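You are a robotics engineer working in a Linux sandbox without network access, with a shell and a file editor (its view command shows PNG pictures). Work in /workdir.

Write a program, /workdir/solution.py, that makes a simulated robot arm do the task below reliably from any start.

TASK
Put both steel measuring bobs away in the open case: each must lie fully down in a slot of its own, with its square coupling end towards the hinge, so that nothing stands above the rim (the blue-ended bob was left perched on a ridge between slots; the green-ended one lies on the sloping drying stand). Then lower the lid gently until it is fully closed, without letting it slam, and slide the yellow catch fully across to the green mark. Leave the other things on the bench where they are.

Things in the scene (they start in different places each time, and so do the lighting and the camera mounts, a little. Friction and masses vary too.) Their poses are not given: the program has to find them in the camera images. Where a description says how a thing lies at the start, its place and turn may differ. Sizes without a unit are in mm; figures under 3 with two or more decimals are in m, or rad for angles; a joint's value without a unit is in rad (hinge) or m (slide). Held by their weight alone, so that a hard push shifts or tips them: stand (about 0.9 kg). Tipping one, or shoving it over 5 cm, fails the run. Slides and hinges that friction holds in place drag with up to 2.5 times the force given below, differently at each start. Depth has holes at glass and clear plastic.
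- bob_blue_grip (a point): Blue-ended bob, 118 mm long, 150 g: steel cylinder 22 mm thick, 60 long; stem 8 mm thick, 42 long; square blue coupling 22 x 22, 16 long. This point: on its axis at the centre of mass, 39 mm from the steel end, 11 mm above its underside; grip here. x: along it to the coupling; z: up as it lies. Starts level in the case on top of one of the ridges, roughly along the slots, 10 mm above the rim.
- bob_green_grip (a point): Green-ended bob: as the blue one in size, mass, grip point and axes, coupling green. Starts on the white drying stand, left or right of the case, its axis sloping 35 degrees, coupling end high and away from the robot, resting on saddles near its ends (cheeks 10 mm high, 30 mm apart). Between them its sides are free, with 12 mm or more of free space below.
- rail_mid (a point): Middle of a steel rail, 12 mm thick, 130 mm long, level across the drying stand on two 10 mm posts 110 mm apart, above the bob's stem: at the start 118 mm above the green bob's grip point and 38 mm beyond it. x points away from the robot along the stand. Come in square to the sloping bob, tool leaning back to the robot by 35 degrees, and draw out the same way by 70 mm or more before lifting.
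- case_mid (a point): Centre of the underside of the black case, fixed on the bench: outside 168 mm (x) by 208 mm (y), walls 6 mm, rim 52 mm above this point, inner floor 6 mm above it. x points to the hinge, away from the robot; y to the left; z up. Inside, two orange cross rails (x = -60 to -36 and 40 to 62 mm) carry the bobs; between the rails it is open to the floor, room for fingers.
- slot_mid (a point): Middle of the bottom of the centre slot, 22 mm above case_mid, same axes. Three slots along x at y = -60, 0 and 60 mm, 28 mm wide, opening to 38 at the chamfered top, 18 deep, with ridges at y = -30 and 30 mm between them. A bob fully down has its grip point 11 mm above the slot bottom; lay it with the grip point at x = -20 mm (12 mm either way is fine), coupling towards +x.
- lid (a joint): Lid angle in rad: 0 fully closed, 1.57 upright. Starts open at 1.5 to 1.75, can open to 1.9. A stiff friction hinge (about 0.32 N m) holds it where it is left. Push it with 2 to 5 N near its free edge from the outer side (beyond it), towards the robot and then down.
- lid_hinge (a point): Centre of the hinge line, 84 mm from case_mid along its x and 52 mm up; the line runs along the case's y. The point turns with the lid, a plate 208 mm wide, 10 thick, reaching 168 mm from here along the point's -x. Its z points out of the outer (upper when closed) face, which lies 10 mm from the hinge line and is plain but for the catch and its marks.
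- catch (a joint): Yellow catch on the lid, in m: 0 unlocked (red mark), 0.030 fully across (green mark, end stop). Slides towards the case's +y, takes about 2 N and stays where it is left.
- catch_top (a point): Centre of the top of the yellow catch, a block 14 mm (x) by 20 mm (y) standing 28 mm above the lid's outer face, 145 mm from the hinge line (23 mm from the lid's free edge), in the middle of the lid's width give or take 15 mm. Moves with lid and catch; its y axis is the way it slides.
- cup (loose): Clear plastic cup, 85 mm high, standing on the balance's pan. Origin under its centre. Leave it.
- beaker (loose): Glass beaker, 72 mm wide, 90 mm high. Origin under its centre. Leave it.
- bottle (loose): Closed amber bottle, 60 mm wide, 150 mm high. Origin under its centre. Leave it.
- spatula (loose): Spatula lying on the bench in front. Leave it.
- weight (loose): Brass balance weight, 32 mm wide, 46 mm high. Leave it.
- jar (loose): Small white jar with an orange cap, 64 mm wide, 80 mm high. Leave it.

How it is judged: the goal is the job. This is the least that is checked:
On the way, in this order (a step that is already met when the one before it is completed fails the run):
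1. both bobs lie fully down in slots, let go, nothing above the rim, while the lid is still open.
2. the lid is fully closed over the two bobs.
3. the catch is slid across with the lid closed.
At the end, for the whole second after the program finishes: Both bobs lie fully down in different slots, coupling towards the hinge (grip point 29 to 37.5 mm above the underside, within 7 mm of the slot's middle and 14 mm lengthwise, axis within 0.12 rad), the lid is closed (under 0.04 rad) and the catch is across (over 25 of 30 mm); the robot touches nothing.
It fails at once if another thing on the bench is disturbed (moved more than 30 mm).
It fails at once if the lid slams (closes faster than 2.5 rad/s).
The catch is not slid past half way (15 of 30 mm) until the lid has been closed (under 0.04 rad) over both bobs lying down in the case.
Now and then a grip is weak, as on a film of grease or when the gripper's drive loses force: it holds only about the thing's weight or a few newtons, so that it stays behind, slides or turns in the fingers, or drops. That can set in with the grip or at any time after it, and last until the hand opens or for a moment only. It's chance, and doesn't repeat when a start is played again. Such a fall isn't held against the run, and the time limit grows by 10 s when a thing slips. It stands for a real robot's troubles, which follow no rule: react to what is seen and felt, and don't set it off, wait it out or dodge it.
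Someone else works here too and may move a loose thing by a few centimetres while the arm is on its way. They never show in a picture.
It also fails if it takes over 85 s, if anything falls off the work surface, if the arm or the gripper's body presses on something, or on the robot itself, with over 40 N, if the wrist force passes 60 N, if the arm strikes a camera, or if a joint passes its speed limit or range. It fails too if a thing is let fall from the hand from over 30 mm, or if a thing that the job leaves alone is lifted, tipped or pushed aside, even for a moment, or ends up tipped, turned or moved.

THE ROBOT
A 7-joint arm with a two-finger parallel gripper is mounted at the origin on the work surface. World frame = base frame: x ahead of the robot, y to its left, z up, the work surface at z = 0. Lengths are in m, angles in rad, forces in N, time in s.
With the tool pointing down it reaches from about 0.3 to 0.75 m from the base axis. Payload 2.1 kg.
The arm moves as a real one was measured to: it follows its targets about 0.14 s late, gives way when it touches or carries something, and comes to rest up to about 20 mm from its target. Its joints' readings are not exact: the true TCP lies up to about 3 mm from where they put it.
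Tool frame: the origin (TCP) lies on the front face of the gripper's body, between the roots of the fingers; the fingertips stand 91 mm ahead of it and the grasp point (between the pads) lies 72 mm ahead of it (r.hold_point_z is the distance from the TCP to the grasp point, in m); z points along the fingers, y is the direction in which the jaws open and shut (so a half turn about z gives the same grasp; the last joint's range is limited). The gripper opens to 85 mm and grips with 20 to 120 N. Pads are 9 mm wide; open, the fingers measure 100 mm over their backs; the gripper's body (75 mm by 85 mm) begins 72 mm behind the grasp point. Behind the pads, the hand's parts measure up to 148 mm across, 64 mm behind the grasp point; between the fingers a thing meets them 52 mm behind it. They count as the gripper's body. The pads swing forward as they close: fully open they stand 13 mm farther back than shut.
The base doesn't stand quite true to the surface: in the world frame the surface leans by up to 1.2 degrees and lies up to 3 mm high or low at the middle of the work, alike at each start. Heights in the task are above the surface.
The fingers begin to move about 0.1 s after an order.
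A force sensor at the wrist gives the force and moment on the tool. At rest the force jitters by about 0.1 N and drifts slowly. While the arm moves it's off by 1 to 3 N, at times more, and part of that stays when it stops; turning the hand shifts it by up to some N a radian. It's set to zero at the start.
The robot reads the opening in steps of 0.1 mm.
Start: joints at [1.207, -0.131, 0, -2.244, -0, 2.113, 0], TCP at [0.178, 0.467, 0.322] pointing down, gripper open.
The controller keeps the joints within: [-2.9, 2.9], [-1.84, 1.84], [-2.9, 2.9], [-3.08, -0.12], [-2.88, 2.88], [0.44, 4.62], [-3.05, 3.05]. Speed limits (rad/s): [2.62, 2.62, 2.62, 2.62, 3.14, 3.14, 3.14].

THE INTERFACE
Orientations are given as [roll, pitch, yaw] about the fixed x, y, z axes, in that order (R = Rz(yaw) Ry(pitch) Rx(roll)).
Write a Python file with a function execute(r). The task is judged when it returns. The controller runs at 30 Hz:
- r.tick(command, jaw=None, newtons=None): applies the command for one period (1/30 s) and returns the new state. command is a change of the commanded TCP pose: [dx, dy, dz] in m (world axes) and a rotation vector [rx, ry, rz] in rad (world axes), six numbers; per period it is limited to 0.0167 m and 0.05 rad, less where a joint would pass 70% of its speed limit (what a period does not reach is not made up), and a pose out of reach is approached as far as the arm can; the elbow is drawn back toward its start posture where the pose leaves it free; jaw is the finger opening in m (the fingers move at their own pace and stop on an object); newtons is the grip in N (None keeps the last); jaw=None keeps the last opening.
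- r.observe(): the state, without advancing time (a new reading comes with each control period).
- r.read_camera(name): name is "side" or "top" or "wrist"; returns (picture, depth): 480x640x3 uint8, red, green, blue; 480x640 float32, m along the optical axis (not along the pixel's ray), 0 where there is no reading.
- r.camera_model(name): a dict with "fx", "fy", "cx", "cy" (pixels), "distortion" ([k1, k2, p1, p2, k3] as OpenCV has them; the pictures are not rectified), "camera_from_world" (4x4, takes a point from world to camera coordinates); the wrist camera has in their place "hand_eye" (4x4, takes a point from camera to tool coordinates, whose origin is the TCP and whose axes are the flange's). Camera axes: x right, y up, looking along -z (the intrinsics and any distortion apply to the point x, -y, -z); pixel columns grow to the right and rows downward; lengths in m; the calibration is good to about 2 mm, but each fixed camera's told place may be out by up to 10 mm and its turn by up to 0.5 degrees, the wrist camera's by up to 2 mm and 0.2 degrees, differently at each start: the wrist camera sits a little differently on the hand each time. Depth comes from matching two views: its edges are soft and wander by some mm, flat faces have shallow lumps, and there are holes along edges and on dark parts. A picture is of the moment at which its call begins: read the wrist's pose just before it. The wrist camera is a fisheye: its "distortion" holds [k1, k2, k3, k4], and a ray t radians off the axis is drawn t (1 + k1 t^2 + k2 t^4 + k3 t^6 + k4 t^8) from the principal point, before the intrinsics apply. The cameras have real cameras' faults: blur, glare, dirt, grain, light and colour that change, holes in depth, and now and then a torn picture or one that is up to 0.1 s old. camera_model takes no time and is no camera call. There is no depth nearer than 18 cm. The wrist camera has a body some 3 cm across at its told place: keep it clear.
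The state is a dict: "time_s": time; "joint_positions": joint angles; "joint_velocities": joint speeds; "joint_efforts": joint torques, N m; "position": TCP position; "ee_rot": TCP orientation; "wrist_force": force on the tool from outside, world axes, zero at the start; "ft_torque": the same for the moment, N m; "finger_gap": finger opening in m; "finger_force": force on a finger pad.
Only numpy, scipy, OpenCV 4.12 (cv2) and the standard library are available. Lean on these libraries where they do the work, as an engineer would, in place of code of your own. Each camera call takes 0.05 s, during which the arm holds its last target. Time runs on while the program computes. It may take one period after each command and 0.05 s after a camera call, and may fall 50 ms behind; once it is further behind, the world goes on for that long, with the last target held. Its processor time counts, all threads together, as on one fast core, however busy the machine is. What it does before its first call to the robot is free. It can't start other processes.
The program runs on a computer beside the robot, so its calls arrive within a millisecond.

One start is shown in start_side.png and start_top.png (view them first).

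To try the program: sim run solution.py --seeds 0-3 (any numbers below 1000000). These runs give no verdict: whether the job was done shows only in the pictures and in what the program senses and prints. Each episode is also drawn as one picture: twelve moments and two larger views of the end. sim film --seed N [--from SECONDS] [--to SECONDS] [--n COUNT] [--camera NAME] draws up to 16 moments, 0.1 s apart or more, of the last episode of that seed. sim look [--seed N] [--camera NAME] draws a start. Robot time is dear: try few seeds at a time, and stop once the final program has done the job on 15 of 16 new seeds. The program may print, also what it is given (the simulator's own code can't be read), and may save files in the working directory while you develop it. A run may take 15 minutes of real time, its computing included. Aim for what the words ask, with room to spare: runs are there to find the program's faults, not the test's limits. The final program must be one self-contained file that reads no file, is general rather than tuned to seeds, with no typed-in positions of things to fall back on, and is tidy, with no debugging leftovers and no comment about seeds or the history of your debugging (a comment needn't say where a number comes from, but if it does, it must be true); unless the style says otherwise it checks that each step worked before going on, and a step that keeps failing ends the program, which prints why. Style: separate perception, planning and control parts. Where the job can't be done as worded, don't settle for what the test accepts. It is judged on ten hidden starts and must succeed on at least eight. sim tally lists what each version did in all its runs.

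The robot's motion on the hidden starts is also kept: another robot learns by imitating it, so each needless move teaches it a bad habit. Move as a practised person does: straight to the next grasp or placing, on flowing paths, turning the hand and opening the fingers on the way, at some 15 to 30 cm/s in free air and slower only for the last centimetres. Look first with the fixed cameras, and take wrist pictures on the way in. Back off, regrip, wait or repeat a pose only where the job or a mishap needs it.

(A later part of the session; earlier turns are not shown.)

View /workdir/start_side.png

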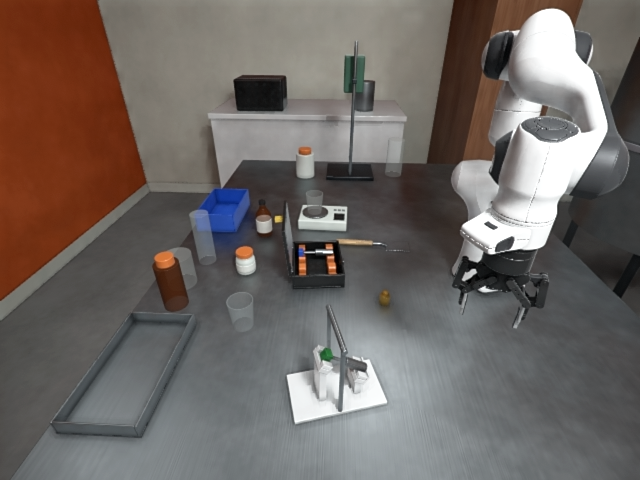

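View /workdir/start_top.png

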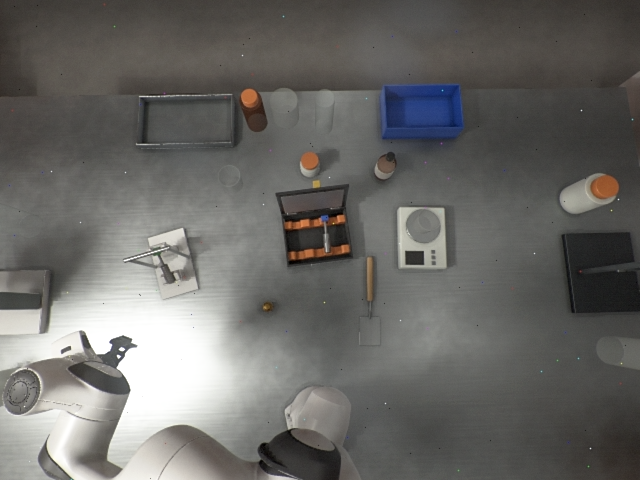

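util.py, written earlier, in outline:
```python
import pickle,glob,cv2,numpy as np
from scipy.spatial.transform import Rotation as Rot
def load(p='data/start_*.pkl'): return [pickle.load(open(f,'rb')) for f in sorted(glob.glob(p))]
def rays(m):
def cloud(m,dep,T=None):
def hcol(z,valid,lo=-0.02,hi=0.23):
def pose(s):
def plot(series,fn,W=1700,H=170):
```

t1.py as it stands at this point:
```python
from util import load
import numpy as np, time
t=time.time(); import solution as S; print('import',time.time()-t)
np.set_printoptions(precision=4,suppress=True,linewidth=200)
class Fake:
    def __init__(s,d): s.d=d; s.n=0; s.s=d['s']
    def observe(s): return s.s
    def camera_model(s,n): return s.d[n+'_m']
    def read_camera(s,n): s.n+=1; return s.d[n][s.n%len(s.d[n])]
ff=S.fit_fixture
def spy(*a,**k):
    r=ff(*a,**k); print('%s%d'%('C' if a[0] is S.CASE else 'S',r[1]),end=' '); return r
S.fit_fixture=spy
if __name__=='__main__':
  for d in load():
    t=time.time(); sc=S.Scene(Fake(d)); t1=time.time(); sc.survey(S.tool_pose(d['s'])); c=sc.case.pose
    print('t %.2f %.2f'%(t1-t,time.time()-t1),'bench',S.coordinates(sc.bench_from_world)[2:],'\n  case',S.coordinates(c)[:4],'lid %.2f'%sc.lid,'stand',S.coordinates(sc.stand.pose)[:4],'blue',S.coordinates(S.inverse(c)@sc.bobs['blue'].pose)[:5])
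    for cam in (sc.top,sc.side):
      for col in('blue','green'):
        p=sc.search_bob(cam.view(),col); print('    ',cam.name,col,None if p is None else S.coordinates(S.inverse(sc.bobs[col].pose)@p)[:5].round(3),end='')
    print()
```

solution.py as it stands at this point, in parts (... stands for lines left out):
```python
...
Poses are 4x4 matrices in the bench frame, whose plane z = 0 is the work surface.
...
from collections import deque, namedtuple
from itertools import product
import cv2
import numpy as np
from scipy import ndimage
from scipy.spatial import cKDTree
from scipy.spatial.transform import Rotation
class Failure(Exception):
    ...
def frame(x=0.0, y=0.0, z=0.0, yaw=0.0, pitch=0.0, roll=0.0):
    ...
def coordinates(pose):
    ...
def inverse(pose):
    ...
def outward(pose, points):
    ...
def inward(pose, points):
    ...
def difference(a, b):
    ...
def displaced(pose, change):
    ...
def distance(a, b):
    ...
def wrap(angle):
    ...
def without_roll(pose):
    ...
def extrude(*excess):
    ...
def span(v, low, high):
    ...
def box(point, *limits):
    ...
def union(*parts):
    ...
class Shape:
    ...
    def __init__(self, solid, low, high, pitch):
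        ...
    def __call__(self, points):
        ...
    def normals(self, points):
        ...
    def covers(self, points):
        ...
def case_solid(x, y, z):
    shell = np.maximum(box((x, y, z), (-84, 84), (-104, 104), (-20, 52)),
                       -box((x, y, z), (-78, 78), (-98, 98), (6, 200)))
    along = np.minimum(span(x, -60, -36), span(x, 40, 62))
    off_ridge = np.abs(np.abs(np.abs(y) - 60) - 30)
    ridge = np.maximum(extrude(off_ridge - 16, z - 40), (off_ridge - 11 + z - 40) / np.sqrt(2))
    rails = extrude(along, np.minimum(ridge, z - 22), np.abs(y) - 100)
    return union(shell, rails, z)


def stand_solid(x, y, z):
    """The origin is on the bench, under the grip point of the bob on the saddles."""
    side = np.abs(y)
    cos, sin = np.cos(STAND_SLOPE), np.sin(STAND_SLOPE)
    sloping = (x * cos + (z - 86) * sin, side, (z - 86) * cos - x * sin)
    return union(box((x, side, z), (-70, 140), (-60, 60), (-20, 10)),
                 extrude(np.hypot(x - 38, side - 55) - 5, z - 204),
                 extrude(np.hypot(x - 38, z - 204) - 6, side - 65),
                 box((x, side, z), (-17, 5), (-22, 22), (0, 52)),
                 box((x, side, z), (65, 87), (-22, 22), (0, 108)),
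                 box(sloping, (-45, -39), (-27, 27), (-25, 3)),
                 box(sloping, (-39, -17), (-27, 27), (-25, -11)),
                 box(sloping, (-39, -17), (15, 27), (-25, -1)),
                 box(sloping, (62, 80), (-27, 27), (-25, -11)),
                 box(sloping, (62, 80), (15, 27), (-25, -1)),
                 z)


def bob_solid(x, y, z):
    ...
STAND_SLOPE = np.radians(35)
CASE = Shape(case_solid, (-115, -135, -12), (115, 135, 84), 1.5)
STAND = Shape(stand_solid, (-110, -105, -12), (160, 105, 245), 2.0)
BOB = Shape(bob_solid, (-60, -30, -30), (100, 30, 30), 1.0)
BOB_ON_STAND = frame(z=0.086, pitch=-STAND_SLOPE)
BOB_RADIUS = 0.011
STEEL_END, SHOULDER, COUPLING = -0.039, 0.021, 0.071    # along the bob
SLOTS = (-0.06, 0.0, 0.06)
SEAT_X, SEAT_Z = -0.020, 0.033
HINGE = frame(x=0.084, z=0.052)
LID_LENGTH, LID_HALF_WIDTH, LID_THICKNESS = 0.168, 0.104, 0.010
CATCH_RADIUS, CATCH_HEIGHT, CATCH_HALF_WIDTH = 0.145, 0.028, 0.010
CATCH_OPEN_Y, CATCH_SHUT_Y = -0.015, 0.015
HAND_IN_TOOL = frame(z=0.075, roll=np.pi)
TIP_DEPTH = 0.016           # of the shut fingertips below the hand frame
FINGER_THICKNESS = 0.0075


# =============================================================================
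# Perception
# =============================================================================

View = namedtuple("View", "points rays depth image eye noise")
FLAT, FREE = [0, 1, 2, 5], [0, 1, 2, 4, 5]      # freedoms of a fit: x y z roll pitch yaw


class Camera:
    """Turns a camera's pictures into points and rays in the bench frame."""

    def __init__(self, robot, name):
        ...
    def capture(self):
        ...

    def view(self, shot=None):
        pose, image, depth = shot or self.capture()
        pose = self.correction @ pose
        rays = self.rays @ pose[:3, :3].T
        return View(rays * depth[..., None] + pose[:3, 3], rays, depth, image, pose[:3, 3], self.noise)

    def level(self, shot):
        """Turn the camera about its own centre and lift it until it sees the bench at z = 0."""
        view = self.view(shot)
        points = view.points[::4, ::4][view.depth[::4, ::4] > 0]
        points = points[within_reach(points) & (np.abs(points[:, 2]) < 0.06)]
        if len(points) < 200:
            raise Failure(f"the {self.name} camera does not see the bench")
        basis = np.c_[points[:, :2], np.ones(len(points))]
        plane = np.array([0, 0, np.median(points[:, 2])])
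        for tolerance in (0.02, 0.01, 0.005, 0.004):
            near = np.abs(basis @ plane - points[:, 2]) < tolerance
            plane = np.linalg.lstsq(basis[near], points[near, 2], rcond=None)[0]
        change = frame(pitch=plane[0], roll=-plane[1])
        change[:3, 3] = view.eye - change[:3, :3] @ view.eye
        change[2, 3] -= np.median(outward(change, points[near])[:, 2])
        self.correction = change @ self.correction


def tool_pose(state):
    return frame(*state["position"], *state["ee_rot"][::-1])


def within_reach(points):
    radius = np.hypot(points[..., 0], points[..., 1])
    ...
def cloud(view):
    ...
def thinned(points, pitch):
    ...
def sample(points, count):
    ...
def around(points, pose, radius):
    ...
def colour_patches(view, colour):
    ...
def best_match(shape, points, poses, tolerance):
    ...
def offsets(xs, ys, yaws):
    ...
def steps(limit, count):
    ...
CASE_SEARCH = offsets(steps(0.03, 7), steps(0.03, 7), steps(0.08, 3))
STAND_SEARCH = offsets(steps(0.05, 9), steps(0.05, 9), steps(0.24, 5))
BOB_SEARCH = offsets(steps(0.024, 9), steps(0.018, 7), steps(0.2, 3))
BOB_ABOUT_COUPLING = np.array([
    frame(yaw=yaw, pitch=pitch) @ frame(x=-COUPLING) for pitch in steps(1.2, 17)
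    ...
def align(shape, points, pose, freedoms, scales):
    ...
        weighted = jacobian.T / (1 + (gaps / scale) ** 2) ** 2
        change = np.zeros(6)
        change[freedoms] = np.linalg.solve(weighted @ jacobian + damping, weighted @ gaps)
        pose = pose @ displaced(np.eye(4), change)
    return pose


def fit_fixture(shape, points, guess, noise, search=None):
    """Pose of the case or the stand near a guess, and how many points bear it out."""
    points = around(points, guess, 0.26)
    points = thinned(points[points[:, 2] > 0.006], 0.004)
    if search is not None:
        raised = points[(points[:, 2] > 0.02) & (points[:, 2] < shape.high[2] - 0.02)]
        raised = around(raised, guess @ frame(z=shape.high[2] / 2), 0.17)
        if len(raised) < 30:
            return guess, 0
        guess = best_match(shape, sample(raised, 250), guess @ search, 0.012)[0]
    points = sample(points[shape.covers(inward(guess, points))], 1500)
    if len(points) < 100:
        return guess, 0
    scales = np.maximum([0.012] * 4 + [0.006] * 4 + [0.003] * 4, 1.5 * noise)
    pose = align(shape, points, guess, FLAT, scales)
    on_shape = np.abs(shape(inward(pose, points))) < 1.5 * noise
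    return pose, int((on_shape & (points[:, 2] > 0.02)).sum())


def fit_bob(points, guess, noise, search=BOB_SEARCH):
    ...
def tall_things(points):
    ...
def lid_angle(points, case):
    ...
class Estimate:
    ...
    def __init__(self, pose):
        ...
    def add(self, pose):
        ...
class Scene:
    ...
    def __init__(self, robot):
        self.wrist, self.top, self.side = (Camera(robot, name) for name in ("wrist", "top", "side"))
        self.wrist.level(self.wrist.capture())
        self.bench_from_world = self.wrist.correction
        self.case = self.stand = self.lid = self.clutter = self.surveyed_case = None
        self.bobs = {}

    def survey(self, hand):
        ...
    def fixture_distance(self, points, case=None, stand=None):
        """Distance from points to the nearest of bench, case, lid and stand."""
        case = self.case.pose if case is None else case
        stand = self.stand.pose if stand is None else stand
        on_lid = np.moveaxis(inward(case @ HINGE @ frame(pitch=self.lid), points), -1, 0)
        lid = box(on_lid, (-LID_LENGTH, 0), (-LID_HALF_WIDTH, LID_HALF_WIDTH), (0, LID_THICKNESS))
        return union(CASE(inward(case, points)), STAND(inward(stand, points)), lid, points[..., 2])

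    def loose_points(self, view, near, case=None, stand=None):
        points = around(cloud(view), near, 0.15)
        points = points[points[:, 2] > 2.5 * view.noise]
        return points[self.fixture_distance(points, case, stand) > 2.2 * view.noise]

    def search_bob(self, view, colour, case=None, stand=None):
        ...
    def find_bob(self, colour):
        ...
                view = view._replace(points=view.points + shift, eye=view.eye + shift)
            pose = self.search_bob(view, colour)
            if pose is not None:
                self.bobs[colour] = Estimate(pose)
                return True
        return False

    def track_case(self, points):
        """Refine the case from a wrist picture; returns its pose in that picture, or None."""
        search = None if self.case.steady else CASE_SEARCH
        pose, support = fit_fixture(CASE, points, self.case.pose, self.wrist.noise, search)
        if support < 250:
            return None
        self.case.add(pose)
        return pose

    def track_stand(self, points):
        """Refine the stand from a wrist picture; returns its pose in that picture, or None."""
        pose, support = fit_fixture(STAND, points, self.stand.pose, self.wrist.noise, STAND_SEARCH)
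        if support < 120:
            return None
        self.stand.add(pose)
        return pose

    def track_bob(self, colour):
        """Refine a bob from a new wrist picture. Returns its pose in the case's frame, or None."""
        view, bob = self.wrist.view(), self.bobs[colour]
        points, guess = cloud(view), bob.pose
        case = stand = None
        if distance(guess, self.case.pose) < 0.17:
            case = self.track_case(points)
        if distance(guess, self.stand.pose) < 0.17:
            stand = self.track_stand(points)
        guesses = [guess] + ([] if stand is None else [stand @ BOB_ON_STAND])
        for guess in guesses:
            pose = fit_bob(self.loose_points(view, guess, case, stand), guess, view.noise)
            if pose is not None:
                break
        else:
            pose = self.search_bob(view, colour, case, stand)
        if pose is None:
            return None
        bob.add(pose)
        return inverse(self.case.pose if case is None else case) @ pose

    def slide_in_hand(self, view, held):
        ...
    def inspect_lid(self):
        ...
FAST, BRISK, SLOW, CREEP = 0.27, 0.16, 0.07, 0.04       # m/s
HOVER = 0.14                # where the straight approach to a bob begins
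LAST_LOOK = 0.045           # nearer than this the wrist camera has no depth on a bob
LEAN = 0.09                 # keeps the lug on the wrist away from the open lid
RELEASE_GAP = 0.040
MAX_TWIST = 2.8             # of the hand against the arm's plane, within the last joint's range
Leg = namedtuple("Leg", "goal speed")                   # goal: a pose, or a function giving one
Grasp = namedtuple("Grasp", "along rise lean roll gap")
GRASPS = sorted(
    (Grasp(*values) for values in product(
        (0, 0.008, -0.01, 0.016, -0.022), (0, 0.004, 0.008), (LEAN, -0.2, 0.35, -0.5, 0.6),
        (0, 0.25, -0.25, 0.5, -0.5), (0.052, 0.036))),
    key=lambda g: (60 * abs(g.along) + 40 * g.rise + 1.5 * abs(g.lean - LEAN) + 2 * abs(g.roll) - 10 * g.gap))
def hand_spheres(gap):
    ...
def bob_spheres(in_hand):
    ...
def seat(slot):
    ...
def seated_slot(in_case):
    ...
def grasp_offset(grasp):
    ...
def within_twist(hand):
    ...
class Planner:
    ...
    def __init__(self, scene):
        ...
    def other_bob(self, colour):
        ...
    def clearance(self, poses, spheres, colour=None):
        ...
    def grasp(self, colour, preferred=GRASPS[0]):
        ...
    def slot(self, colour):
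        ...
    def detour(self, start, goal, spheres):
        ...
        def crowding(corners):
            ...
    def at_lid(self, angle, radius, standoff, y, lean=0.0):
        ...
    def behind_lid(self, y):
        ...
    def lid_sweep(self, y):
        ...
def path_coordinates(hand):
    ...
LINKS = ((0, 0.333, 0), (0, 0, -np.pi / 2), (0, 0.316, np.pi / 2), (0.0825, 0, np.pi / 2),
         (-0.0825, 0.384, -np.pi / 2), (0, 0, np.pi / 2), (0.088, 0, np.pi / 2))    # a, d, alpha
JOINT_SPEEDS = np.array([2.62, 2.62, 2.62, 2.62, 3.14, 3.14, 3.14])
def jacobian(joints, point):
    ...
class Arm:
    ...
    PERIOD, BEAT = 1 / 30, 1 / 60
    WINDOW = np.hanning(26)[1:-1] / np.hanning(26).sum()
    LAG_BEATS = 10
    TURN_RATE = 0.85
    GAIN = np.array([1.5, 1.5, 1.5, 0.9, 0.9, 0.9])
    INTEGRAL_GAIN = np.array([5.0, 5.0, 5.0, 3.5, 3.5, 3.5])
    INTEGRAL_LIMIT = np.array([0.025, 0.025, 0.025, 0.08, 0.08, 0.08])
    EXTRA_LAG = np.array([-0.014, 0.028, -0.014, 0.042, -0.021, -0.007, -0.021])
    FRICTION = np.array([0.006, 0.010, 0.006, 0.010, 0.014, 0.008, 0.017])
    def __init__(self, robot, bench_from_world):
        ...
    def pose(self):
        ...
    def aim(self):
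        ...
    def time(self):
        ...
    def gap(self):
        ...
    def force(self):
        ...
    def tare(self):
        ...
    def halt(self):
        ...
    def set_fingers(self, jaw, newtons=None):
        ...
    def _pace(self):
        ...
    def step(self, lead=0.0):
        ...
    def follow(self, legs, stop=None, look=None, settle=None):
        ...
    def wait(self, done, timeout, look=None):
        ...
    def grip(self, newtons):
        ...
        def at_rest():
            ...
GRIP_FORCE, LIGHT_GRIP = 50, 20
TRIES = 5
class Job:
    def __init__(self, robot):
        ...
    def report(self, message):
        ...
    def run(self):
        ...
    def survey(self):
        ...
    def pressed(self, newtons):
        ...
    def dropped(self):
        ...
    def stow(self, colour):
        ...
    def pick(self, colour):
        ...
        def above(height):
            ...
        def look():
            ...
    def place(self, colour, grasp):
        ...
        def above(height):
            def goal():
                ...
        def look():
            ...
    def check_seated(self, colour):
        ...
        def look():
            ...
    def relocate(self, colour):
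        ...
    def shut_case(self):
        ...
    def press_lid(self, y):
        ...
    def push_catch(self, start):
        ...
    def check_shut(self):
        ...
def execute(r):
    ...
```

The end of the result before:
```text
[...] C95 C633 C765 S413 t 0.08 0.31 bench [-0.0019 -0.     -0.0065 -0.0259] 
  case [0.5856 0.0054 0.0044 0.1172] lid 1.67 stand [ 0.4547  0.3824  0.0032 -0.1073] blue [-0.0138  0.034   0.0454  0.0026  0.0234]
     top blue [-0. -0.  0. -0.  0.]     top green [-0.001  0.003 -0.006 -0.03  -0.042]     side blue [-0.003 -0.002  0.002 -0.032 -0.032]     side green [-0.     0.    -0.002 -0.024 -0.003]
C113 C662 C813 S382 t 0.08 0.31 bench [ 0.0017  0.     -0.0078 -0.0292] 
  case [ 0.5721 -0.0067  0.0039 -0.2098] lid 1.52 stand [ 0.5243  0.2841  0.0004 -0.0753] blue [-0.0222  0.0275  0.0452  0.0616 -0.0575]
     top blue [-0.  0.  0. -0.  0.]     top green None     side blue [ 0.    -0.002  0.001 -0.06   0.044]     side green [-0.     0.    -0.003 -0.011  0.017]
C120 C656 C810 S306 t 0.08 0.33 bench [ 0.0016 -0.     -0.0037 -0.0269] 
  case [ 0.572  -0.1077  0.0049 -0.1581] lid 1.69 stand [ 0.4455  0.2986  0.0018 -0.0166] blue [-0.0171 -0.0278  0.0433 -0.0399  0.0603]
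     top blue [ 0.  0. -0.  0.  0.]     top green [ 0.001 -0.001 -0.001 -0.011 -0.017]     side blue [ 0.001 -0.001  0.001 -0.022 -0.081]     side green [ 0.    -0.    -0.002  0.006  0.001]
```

```bash
cd /workdir; cat > v7.py <<'E'
from util import *
ims=[]
for d in load('data/probe_*'):
    for tag,s,(im,dep) in d['F']:
        if tag=='mov': continue
        P=cloud(d['m'],dep,pose(s)@d['m']['hand_eye']); h=P[...,2]+.004*(P[...,0]-.55)-.02*P[...,1]
        ims.append(cv2.resize(hcol(h,dep>0,-.006,.006),(400,300),interpolation=cv2.INTER_NEAREST))
cv2.imwrite('a.png',np.vstack([np.hstack(ims[i:i+4]) for i in (0,3,7,10)]))
E
python v7.py
```

View /workdir/a.png

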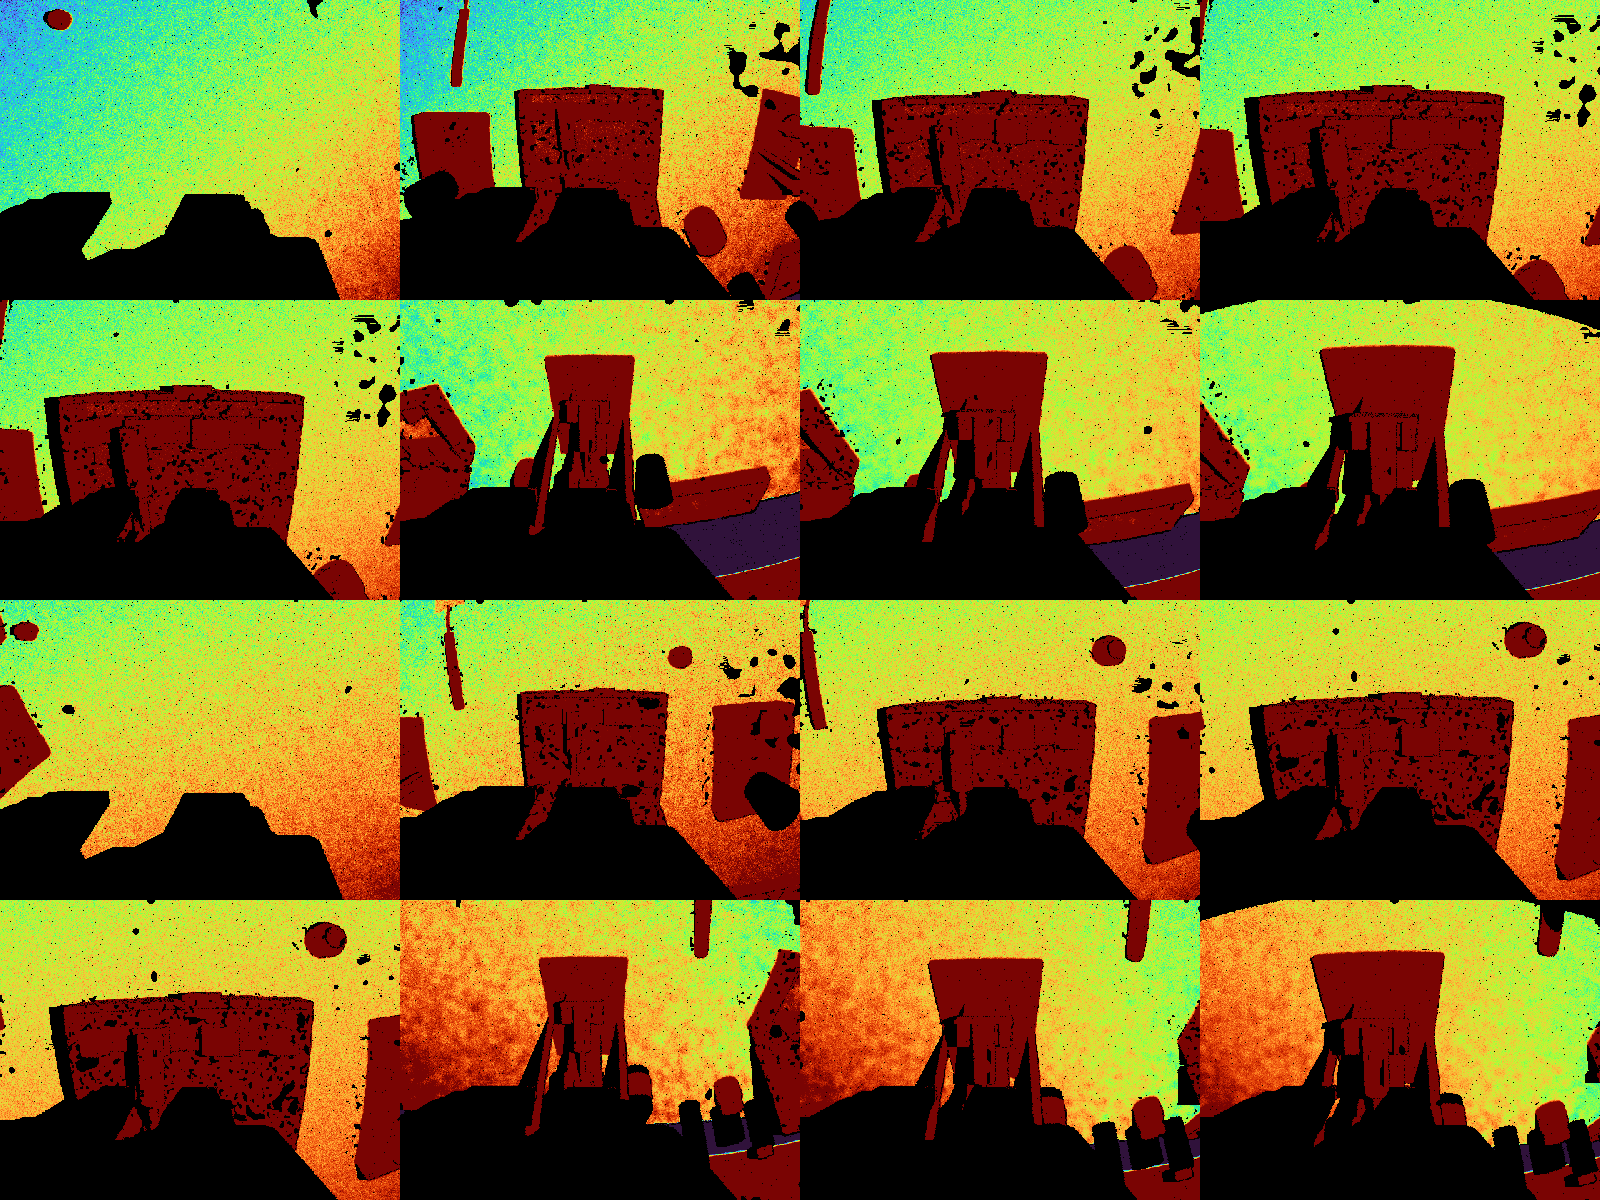

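```bash
cd /workdir; cat > ed.py <<'E'
def edit(*pairs,fn='solution.py'):
    s=open(fn).read()
    for a,b in pairs:
        if isinstance(a,tuple):
            i=s.index(a[0]); j=s.index(a[1],i); s=s[:i]+b+s[j:]
        else:
            assert s.count(a)==1,(s.count(a),a); s=s.replace(a,b)
    open(fn,'w').write(s)
E
cat > e1.py <<'E'
from ed import edit
edit((('    def level(self, shot):','def tool_pose'),'''    def bench(self, shot):
        """The bench as a shot shows it: its slopes in x and y, and a point on it."""
        view = self.view(shot)
        points = view.points[::4, ::4][view.depth[::4, ::4] > 0]
        points = points[within_reach(points) & (np.abs(points[:, 2]) < 0.06)]
        if len(points) < 200:
            raise Failure(f"the {self.name} camera does not see the bench")
        basis = np.c_[points[:, :2], np.ones(len(points))]
        plane = np.array([0, 0, np.median(points[:, 2])])
        for tolerance in (0.02, 0.01, 0.005, 0.004):
            near = np.abs(basis @ plane - points[:, 2]) < tolerance
            plane = np.linalg.lstsq(basis[near], points[near, 2], rcond=None)[0]
        return plane[:2], points[near].mean(0)

    def level(self, shot):
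        """Turn the camera about its own centre and lift it until it sees the bench at z = 0."""
        self.correction = levelling(*self.bench(shot), (self.correction @ shot[0])[:3, 3]) @ self.correction


def levelling(slopes, point, pivot):
    """The turn about a pivot, and the lift, that bring a plane through a point to z = 0."""
    change = frame(pitch=slopes[0], roll=-slopes[1])
    change[:3, 3] = pivot - change[:3, :3] @ pivot
    change[2, 3] -= outward(change, point)[2]
    return change


'''),
('''        self.wrist.level(self.wrist.capture())
        self.bench_from_world = self.wrist.correction
''','''        slopes, points = zip(*(camera.bench(camera.capture()) for camera in (self.wrist, self.top, self.side)))
        self.bench_from_world = levelling(np.median(slopes, axis=0), points[0], np.zeros(3))
        self.wrist.correction = self.bench_from_world
        self.floor = 0.0                # the bench's height where the wrist camera last looked
'''),
('''FLAT, FREE = [0, 1, 2, 5], [0, 1, 2, 4, 5]      # freedoms of a fit: x y z roll pitch yaw''',
'''PLANAR, UPRIGHT, FREE = [0, 1, 5], [0, 1, 2, 5], [0, 1, 2, 4, 5]    # of x y z roll pitch yaw'''),
('def fit_fixture(shape, points, guess, noise, search=None):','def fit_fixture(shape, points, guess, noise, search, freedoms=PLANAR):'),
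('guess, FLAT, scales','guess, freedoms, scales'),
('self.wrist.noise, search)','self.wrist.noise, search, UPRIGHT)'),
('self.wrist.noise, STAND_SEARCH)','self.wrist.noise, STAND_SEARCH, UPRIGHT)'),
('lid, points[..., 2])','lid, points[..., 2] - self.floor)'),
('''        points = points[points[:, 2] > 2.5 * view.noise]
''','''        low = points[np.abs(points[:, 2]) < 0.007, 2]
        if len(low) > 200:
            self.floor = np.median(low)
        points = points[points[:, 2] > self.floor + 2.5 * view.noise]
'''),
('    return union(shell, rails, z)','    return union(shell, rails)'),
('''(15, 27), (-25, -1)),
                 z)''','''(15, 27), (-25, -1)))'''),
)
E
python e1.py; cat > t2.py <<'E'
from t1 import *
St=load()
for d,k in zip(load('data/probe_*'),(4,2)):
    f=Fake(dict(St[k])); sc=S.Scene(f); sc.survey(S.tool_pose(f.s)); print('\n',S.coordinates(sc.bench_from_world),S.coordinates(sc.case.pose)[:4],S.coordinates(sc.stand.pose)[:4]); col='blue'; seen=False
    for tag,s,fr in d['F'][1:]:
        seen|=tag=='case'
        if seen and tag!='case': col='green'
        f.s=s; f.d['wrist']=[fr]; t=time.time(); p=sc.track_bob(col); t=time.time()-t
        fx=sc.case if col=='blue' else sc.stand
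        print(tag,'%.0fms'%(t*1e3),S.inward(S.tool_pose(s),sc.bobs[col].pose[:3,3]).round(2),S.coordinates(fx.recent[-1])[:4] if fx.recent else '',None if p is None else S.coordinates(S.inverse(fx.recent[-1])@sc.bobs[col].recent[-1])[:5],sc.bobs[col].steady)
E
OMP_NUM_THREADS=1 python t2.py; OMP_NUM_THREADS=1 python t1.py | grep -v ' top '
```

```text
import 1.1095860004425049
C75 C645 C772 S323 
 [ 0.      0.      0.0016  0.      0.0019 -0.0225] [ 0.544  -0.1067  0.     -0.1829] [ 0.5822  0.2458  0.     -0.2376]
C650 mov 36ms [-0.05  0.4   0.27] [ 0.5356 -0.1064 -0.001  -0.1792] None False
C876 mov 65ms [0.02 0.3  0.27] [ 0.5366 -0.1067  0.0001 -0.1763] [-0.0174 -0.0328  0.0497  0.0684 -0.0047] False
C904 mov 50ms [0.06 0.2  0.28] [ 0.5373 -0.1076  0.0008 -0.1785] [-0.018  -0.0325  0.0503  0.075  -0.0062] True
C716 mov 45ms [0.05 0.11 0.29] [ 0.5375 -0.1082  0.0013 -0.1778] [-0.0176 -0.0325  0.0503  0.0852 -0.0065] True
C674 mov 50ms [0.03 0.05 0.29] [ 0.5381 -0.1087  0.0016 -0.1786] [-0.0179 -0.0324  0.0505  0.0774 -0.0037] True
C665 case 54ms [0.01 0.03 0.29] [ 0.5382 -0.1091  0.0018 -0.1774] [-0.0176 -0.0323  0.0504  0.0759 -0.007 ] True
C609 case 51ms [0.01 0.03 0.16] [ 0.5373 -0.1104  0.0019 -0.1785] [-0.0178 -0.0322  0.0506  0.0746 -0.0055] True
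C644 case 58ms [-0.    0.03  0.12] [ 0.5369 -0.1108  0.0019 -0.1782] [-0.0179 -0.0322  0.0508  0.076  -0.0058] True
S519 mov 87ms [ 0.01 -0.19  0.24] [ 0.5756  0.2444  0.0022 -0.2732] [ 0.0008  0.0003  0.0851  0.0106 -0.6176] False
S495 mov 87ms [ 0.01 -0.12  0.24] [ 0.575   0.2451  0.0019 -0.2792] [ 0.0007 -0.0002  0.0849  0.0121 -0.6131] True
S429 mov 78ms [ 0.   -0.07  0.25] [ 0.574   0.2458  0.0015 -0.2803] [ 0.0012 -0.0006  0.0847  0.0121 -0.6127] True
S488 mov 72ms [-0.   -0.03  0.25] [ 0.5733  0.2454  0.0006 -0.26  ] [ 0.0015 -0.0003  0.0851 -0.0027 -0.6088] True
S510 stand 81ms [-0.01 -0.01  0.25] [ 0.5729  0.2451  0.0003 -0.2469] [ 0.0013  0.0003  0.085  -0.0227 -0.607 ] True
S504 stand 77ms [-0.   -0.01  0.17] [ 0.5731  0.2445  0.0003 -0.2573] [ 0.0015 -0.0002  0.0854 -0.0112 -0.6031] True
S480 stand 78ms [-0.01 -0.01  0.13] [ 0.5732  0.2442  0.0006 -0.2619] [ 0.0007 -0.0005  0.0849 -0.0121 -0.6038] True
C76 C600 C760 S312 
 [ 0.      0.     -0.0057  0.     -0.0037 -0.0135] [0.5123 0.0707 0.     0.0445] [ 0.5434 -0.3308  0.      0.0084]
C885 mov 62ms [-0.02  0.3   0.27] [ 0.5134  0.0806 -0.0016  0.0401] [-0.0189 -0.0282  0.0493 -0.0372  0.0043] False
C877 mov 67ms [0.02 0.23 0.28] [ 0.5136  0.0805 -0.0015  0.038 ] [-0.0191 -0.0283  0.0499 -0.0251 -0.0078] True
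C892 mov 29ms [0.04 0.15 0.28] [ 0.5141  0.0803 -0.0009  0.039 ] [-0.0194 -0.0281  0.0497 -0.0396 -0.0074] True
C819 mov 33ms [0.04 0.09 0.29] [ 0.5143  0.0799 -0.0004  0.0383] [-0.0191 -0.0279  0.0497 -0.0334 -0.0026] True
C823 mov 37ms [0.02 0.04 0.29] [ 0.5144  0.0798 -0.0002  0.0391] [-0.0186 -0.0285  0.0493 -0.0396 -0.0102] True
C826 case 35ms [0.01 0.02 0.29] [ 0.5145  0.0797 -0.      0.0387] [-0.0188 -0.0286  0.0491 -0.041  -0.0136] True
C835 case 39ms [0.01 0.02 0.17] [ 0.5141  0.0785 -0.0001  0.0375] [-0.0186 -0.0283  0.0494 -0.0344 -0.0128] True
C794 case 53ms [0.01 0.02 0.12] [ 0.5137  0.078  -0.0002  0.0384] [-0.0189 -0.0282  0.0497 -0.0375 -0.0136] True
S319 mov 69ms [0.05 0.21 0.25] [ 0.545  -0.3213 -0.0024 -0.0114] [ 0.0014 -0.0005  0.0846  0.0186 -0.6218] False
S406 mov 65ms [0.04 0.13 0.26] [ 0.544  -0.3216 -0.0022  0.0083] [ 0.0016 -0.0014  0.0849 -0.0083 -0.6178] True
S433 mov 61ms [0.02 0.07 0.26] [ 0.543  -0.3229 -0.0025  0.0137] [ 0.0017 -0.0008  0.085  -0.0166 -0.624 ] True
S469 mov 50ms [0.01 0.02 0.25] [ 0.5422 -0.3246 -0.0031  0.0183] [ 0.0019  0.0001  0.085  -0.0195 -0.6184] True
S538 stand 94ms [-0.    0.    0.25] [ 0.5424 -0.3248 -0.0032  0.0046] [ 0.001   0.0001  0.0845 -0.0148 -0.6166] True
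S519 stand 79ms [ 0.01 -0.01  0.17] [ 0.5419 -0.3244 -0.0034  0.0025] [ 0.0011 -0.0003  0.0849 -0.014  -0.6194] True
S498 stand 51ms [ 0.   -0.    0.13] [ 0.5417 -0.3242 -0.0035 -0.0056] [ 0.0005 -0.0003  0.0846  0.0016 -0.6149] True
import 0.8227519989013672
C75 C621 C811 S387 t 0.12 0.44 bench [-0.0031  0.     -0.0053 -0.0228] 
  case [ 0.4673 -0.1153  0.     -0.2165] lid 1.51 stand [ 0.4375  0.3732  0.     -0.1737] blue [-0.0238 -0.0303  0.0508  0.0584  0.0042]
C89 C632 C779 S338 t 0.09 0.40 bench [-0.0002  0.     -0.0054 -0.023 ] 
  case [ 0.5056  0.0802  0.     -0.1906] lid 1.63 stand [0.4824 0.4016 0.     0.3562] blue [-0.0174 -0.0295  0.0491  0.0896  0.0675]
C76 C600 C760 S312 t 0.08 0.26 bench [-0.0057  0.     -0.0037 -0.0135] 
  case [0.5123 0.0707 0.     0.0445] lid 1.57 stand [ 0.5434 -0.3308  0.      0.0084] blue [-0.0173 -0.03    0.0494 -0.0595 -0.0456]
C70 C614 C789 S302 t 0.09 0.35 bench [-0.0001  0.     -0.0057 -0.0265] 
  case [0.5523 0.1284 0.     0.1947] lid 1.70 stand [ 0.3674 -0.3297  0.      0.1248] blue [-0.0159 -0.0305  0.0502 -0.0514  0.0208]
C75 C645 C772 S323 t 0.08 0.25 bench [ 0.0016  0.      0.0019 -0.0225] 
  case [ 0.544  -0.1067  0.     -0.1829] lid 1.70 stand [ 0.5822  0.2458  0.     -0.2376] blue [-0.0178 -0.0322  0.0488  0.0613 -0.013 ]
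C121 C606 C790 S342 t 0.11 0.41 bench [-0.0042  0.     -0.002  -0.0178] 
  case [ 0.5566  0.0265  0.     -0.0549] lid 1.74 stand [0.3812 0.3355 0.     0.2554] blue [-0.0147  0.0337  0.0504 -0.0723 -0.0044]
C64 C612 C796 S323 t 0.11 0.40 bench [-0.0006  0.     -0.0043 -0.0235] 
  case [ 0.4532  0.0126  0.     -0.1036] lid 1.73 stand [ 0.34   -0.4077  0.     -0.1164] blue [-0.0137  0.0327  0.0504 -0.0229  0.0312]
C80 C628 C794 S360 t 0.10 0.43 bench [-0.0026 -0.     -0.0035 -0.0194] 
  case [ 0.5678 -0.0475  0.     -0.129 ] lid 1.59 stand [ 0.4273  0.3225  0.     -0.194 ] blue [-0.0174 -0.032   0.0506  0.079   0.0315]
C66 C645 C772 S339 t 0.09 0.37 bench [-0.0035  0.     -0.0062 -0.0194] 
  case [0.5461 0.142  0.     0.1241] lid 1.67 stand [0.4102 0.4239 0.     0.2153] blue [-0.0219  0.0318  0.05    0.0076 -0.0006]
C94 C617 C776 S397 t 0.10 0.38 bench [-0.0019 -0.     -0.0065 -0.0259] 
  case [0.5842 0.0169 0.     0.1169] lid 1.67 stand [ 0.454   0.3942  0.     -0.1114] blue [-0.0151  0.0341  0.0495 -0.0561  0.0181]
C109 C607 C820 S350 t 0.10 0.44 bench [-0.0015  0.     -0.0078 -0.021 ] 
  case [ 0.5685 -0.0047  0.     -0.2058] lid 1.52 stand [ 0.521   0.2854  0.     -0.0734] blue [-0.0225  0.0268  0.0502  0.0306  0.0072]
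C111 C642 C838 S334 t 0.11 0.48 bench [ 0.0004  0.     -0.0054 -0.0252] 
  case [ 0.5671 -0.0994  0.     -0.1571] lid 1.69 stand [ 0.4415  0.3069  0.     -0.0282] blue [-0.0154 -0.0289  0.0509  0.0004  0.0947]
```

```bash
cd /workdir; cat > e2.py <<'E'
from ed import edit
edit(('np.median(slopes, axis=0)','np.mean(slopes, axis=0)'),
(('    def track_case(self, points):','    def track_bob'),'''    def track_fixture(self, estimate, shape, search, points):
        """Refine the case or the stand from a wrist picture; returns its pose there, or None."""
        for offsets_to_try in (None, search) if estimate.steady else (search,):
            pose, support = fit_fixture(shape, points, estimate.pose, self.wrist.noise, offsets_to_try, UPRIGHT)
            if support > 300:
                break
        if support < 150:
            return None
        estimate.add(pose)
        return pose

    def track_case(self, points):
        return self.track_fixture(self.case, CASE, CASE_SEARCH, points)

    def track_stand(self, points):
        return self.track_fixture(self.stand, STAND, STAND_SEARCH, points)

'''))
E
python e2.py; cat > rec.txt <<'E'

import pickle, time as _t, traceback, os
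class Rec:
    def __init__(s,r): s.r=r; s.L=[]; s.F=[]; s.job=None; s.hold_point_z=r.hold_point_z; s.hook=None
    def observe(s): return s.r.observe()
    def camera_model(s,n): return s.r.camera_model(n)
    def read_camera(s,n):
        st=s.r.observe(); f=s.r.read_camera(n); s.F.append((n,st,f[0],(f[1]*10000).astype(np.uint16))); return f
    def tick(s,c,jaw=None,newtons=None):
        if s.hook: jaw,newtons=s.hook(s,jaw,newtons)
        st=s.r.tick(c,jaw,newtons); a=s.job.arm; s.L.append((st,coordinates(a.pose),a.reference[0].copy(),a.force.copy(),a.integral.copy())); return st
HOOK=None
#HOOK
def execute(r):
    R=Rec(r); R.hook=HOOK; log=[]
    tb=Scene.track_bob
    def spy(self,c):
        t=r.observe()['time_s']; p=tb(self,c); log.append((round(t,2),c,None if p is None else coordinates(p)[:5].round(4).tolist(),self.bobs[c].steady)); return p
    Scene.track_bob=spy
    sh=Scene.slide_in_hand
    def spy2(self,*a):
        p=sh(self,*a); log.append((round(r.observe()['time_s'],2),'slide',p)); return p
    Scene.slide_in_hand=spy2
    try:
        R.job=Job(R); R.job.run()
    except Exception: traceback.print_exc(file=__import__('sys').stdout)
    sc=R.job.scene; name='data/run_%d.pkl'%(int(_t.time()*1000)%10**8); print(name,'case',coordinates(sc.case.pose)[:4].round(3),'stand',coordinates(sc.stand.pose)[:4].round(3))
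    pickle.dump(dict(L=R.L,F=R.F,log=log,m={n:r.camera_model(n) for n in('top','side','wrist')},case=sc.case.pose,stand=sc.stand.pose,B=sc.bench_from_world),open(name,'wb'))
E
cat > show.py <<'E'
import sys; from util import *
d=pickle.load(open(sys.argv[1],'rb')); L=d['L']
if len(sys.argv)>3: L=[l for l in L if float(sys.argv[2])<l[0]['time_s']<float(sys.argv[3])]
t=np.array([l[0]['time_s'] for l in L]); p=np.array([l[1] for l in L]); r=np.array([l[2] for l in L]); C=d['case']
loc=(p[:,:3]-C[:3,3])@C[:3,:3]; e=p-r; e[:,3]=(e[:,3]+np.pi)%(2*np.pi)-np.pi
plot([('pos in case',t,np.clip(loc,-.15,.3)),('speed',t,np.linalg.norm(np.gradient(p[:,:3],t,axis=0),axis=1)),('err mm',t,e[:,:3]*1e3),('rot err',t,e[:,3:]),('F',t,[l[0]['wrist_force'] for l in L]),('gap',t,[(l[0]['finger_gap'],l[0]['finger_force']/1e3) for l in L]),('dt',t[1:],np.diff(t)),('q',t,[l[0]['joint_positions'] for l in L])],'a.png')
for x in d['log']:
    if t[0]<x[0]<t[-1]: print(x)
E
cat solution.py rec.txt > dev.py; time sim run dev.py --seeds 2-3
```

```text
seed 2: stopped at 45.63 s: the program stopped with an error, or used up its computing time (45.63 s, 0.18 s of it while the program computed)
  peaks (forces smoothed over 0.04 s; joint_speed as a share of its limit): {'wrist_N': 44.02, 'joint_speed': 0.61}
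  printed:
    Traceback (most recent call last):
      File "/workdir/dev.py", line 1138, in execute
        pickle.dump(dict(L=R.L,F=R.F,log=log,m={n:r.camera_model(n) for n in('top','side','wrist')},case=sc.case.pose,stand=sc.stand.pose,B=sc.bench_from_world),open(name,'wb'))
        ~~~~~~~~~~~^^^^^^^^^^^^^^^^^^^^^^^^^^^^^^^^^^^^^^^^^^^^^^^^^^^^^^^^^^^^^^^^^^^^^^^^^^^^^^^^^^^^^^^^^^^^^^^^^^^^^^^^^^^^^^^^^^^^^^^^^^^^^^^^^^^^^^^^^^^^^^^^^^^^^^^^^^^^^^
    OSError: [Errno 27] File too large
      8.1 s  the blue bob is not seated
     13.2 s  the blue bob lies in its slot
     18.2 s  the green bob slipped out of the fingers
     22.7 s  the green bob slipped out of the fingers
     29.1 s  the green bob touched down early; easing it in
     30.9 s  the green bob is not seated
     38.0 s  the green bob lies in its slot
     42.1 s  the lid is down
     45.6 s  done: lid at 0.006 rad, catch 32 mm across
    data/run_19362863.pkl case [ 0.537 -0.111  0.003 -0.179] stand [ 0.568  0.248  0.001 -0.278]
seed 3: ran (24.57 s, 0.34 s of it while the program computed)
  peaks (forces smoothed over 0.04 s; joint_speed as a share of its limit): {'wrist_N': 27.14, 'joint_speed': 0.63}
  printed:
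      7.2 s  the blue bob lies in its slot
     15.4 s  the green bob lies in its slot
     19.4 s  the lid is down
     23.2 s  done: lid at 0.004 rad, catch 32 mm across
    data/run_19254111.pkl case [0.513 0.077 0.    0.037] stand [ 0.542 -0.324 -0.002  0.003]
seed 2 drawn, picture: /workdir/pics/film_16_2.png
seed 3 drawn, picture: /workdir/pics/film_16_3.png
2 run

real	2m59.988s
user	0m0.044s
sys	0m0.019s
```

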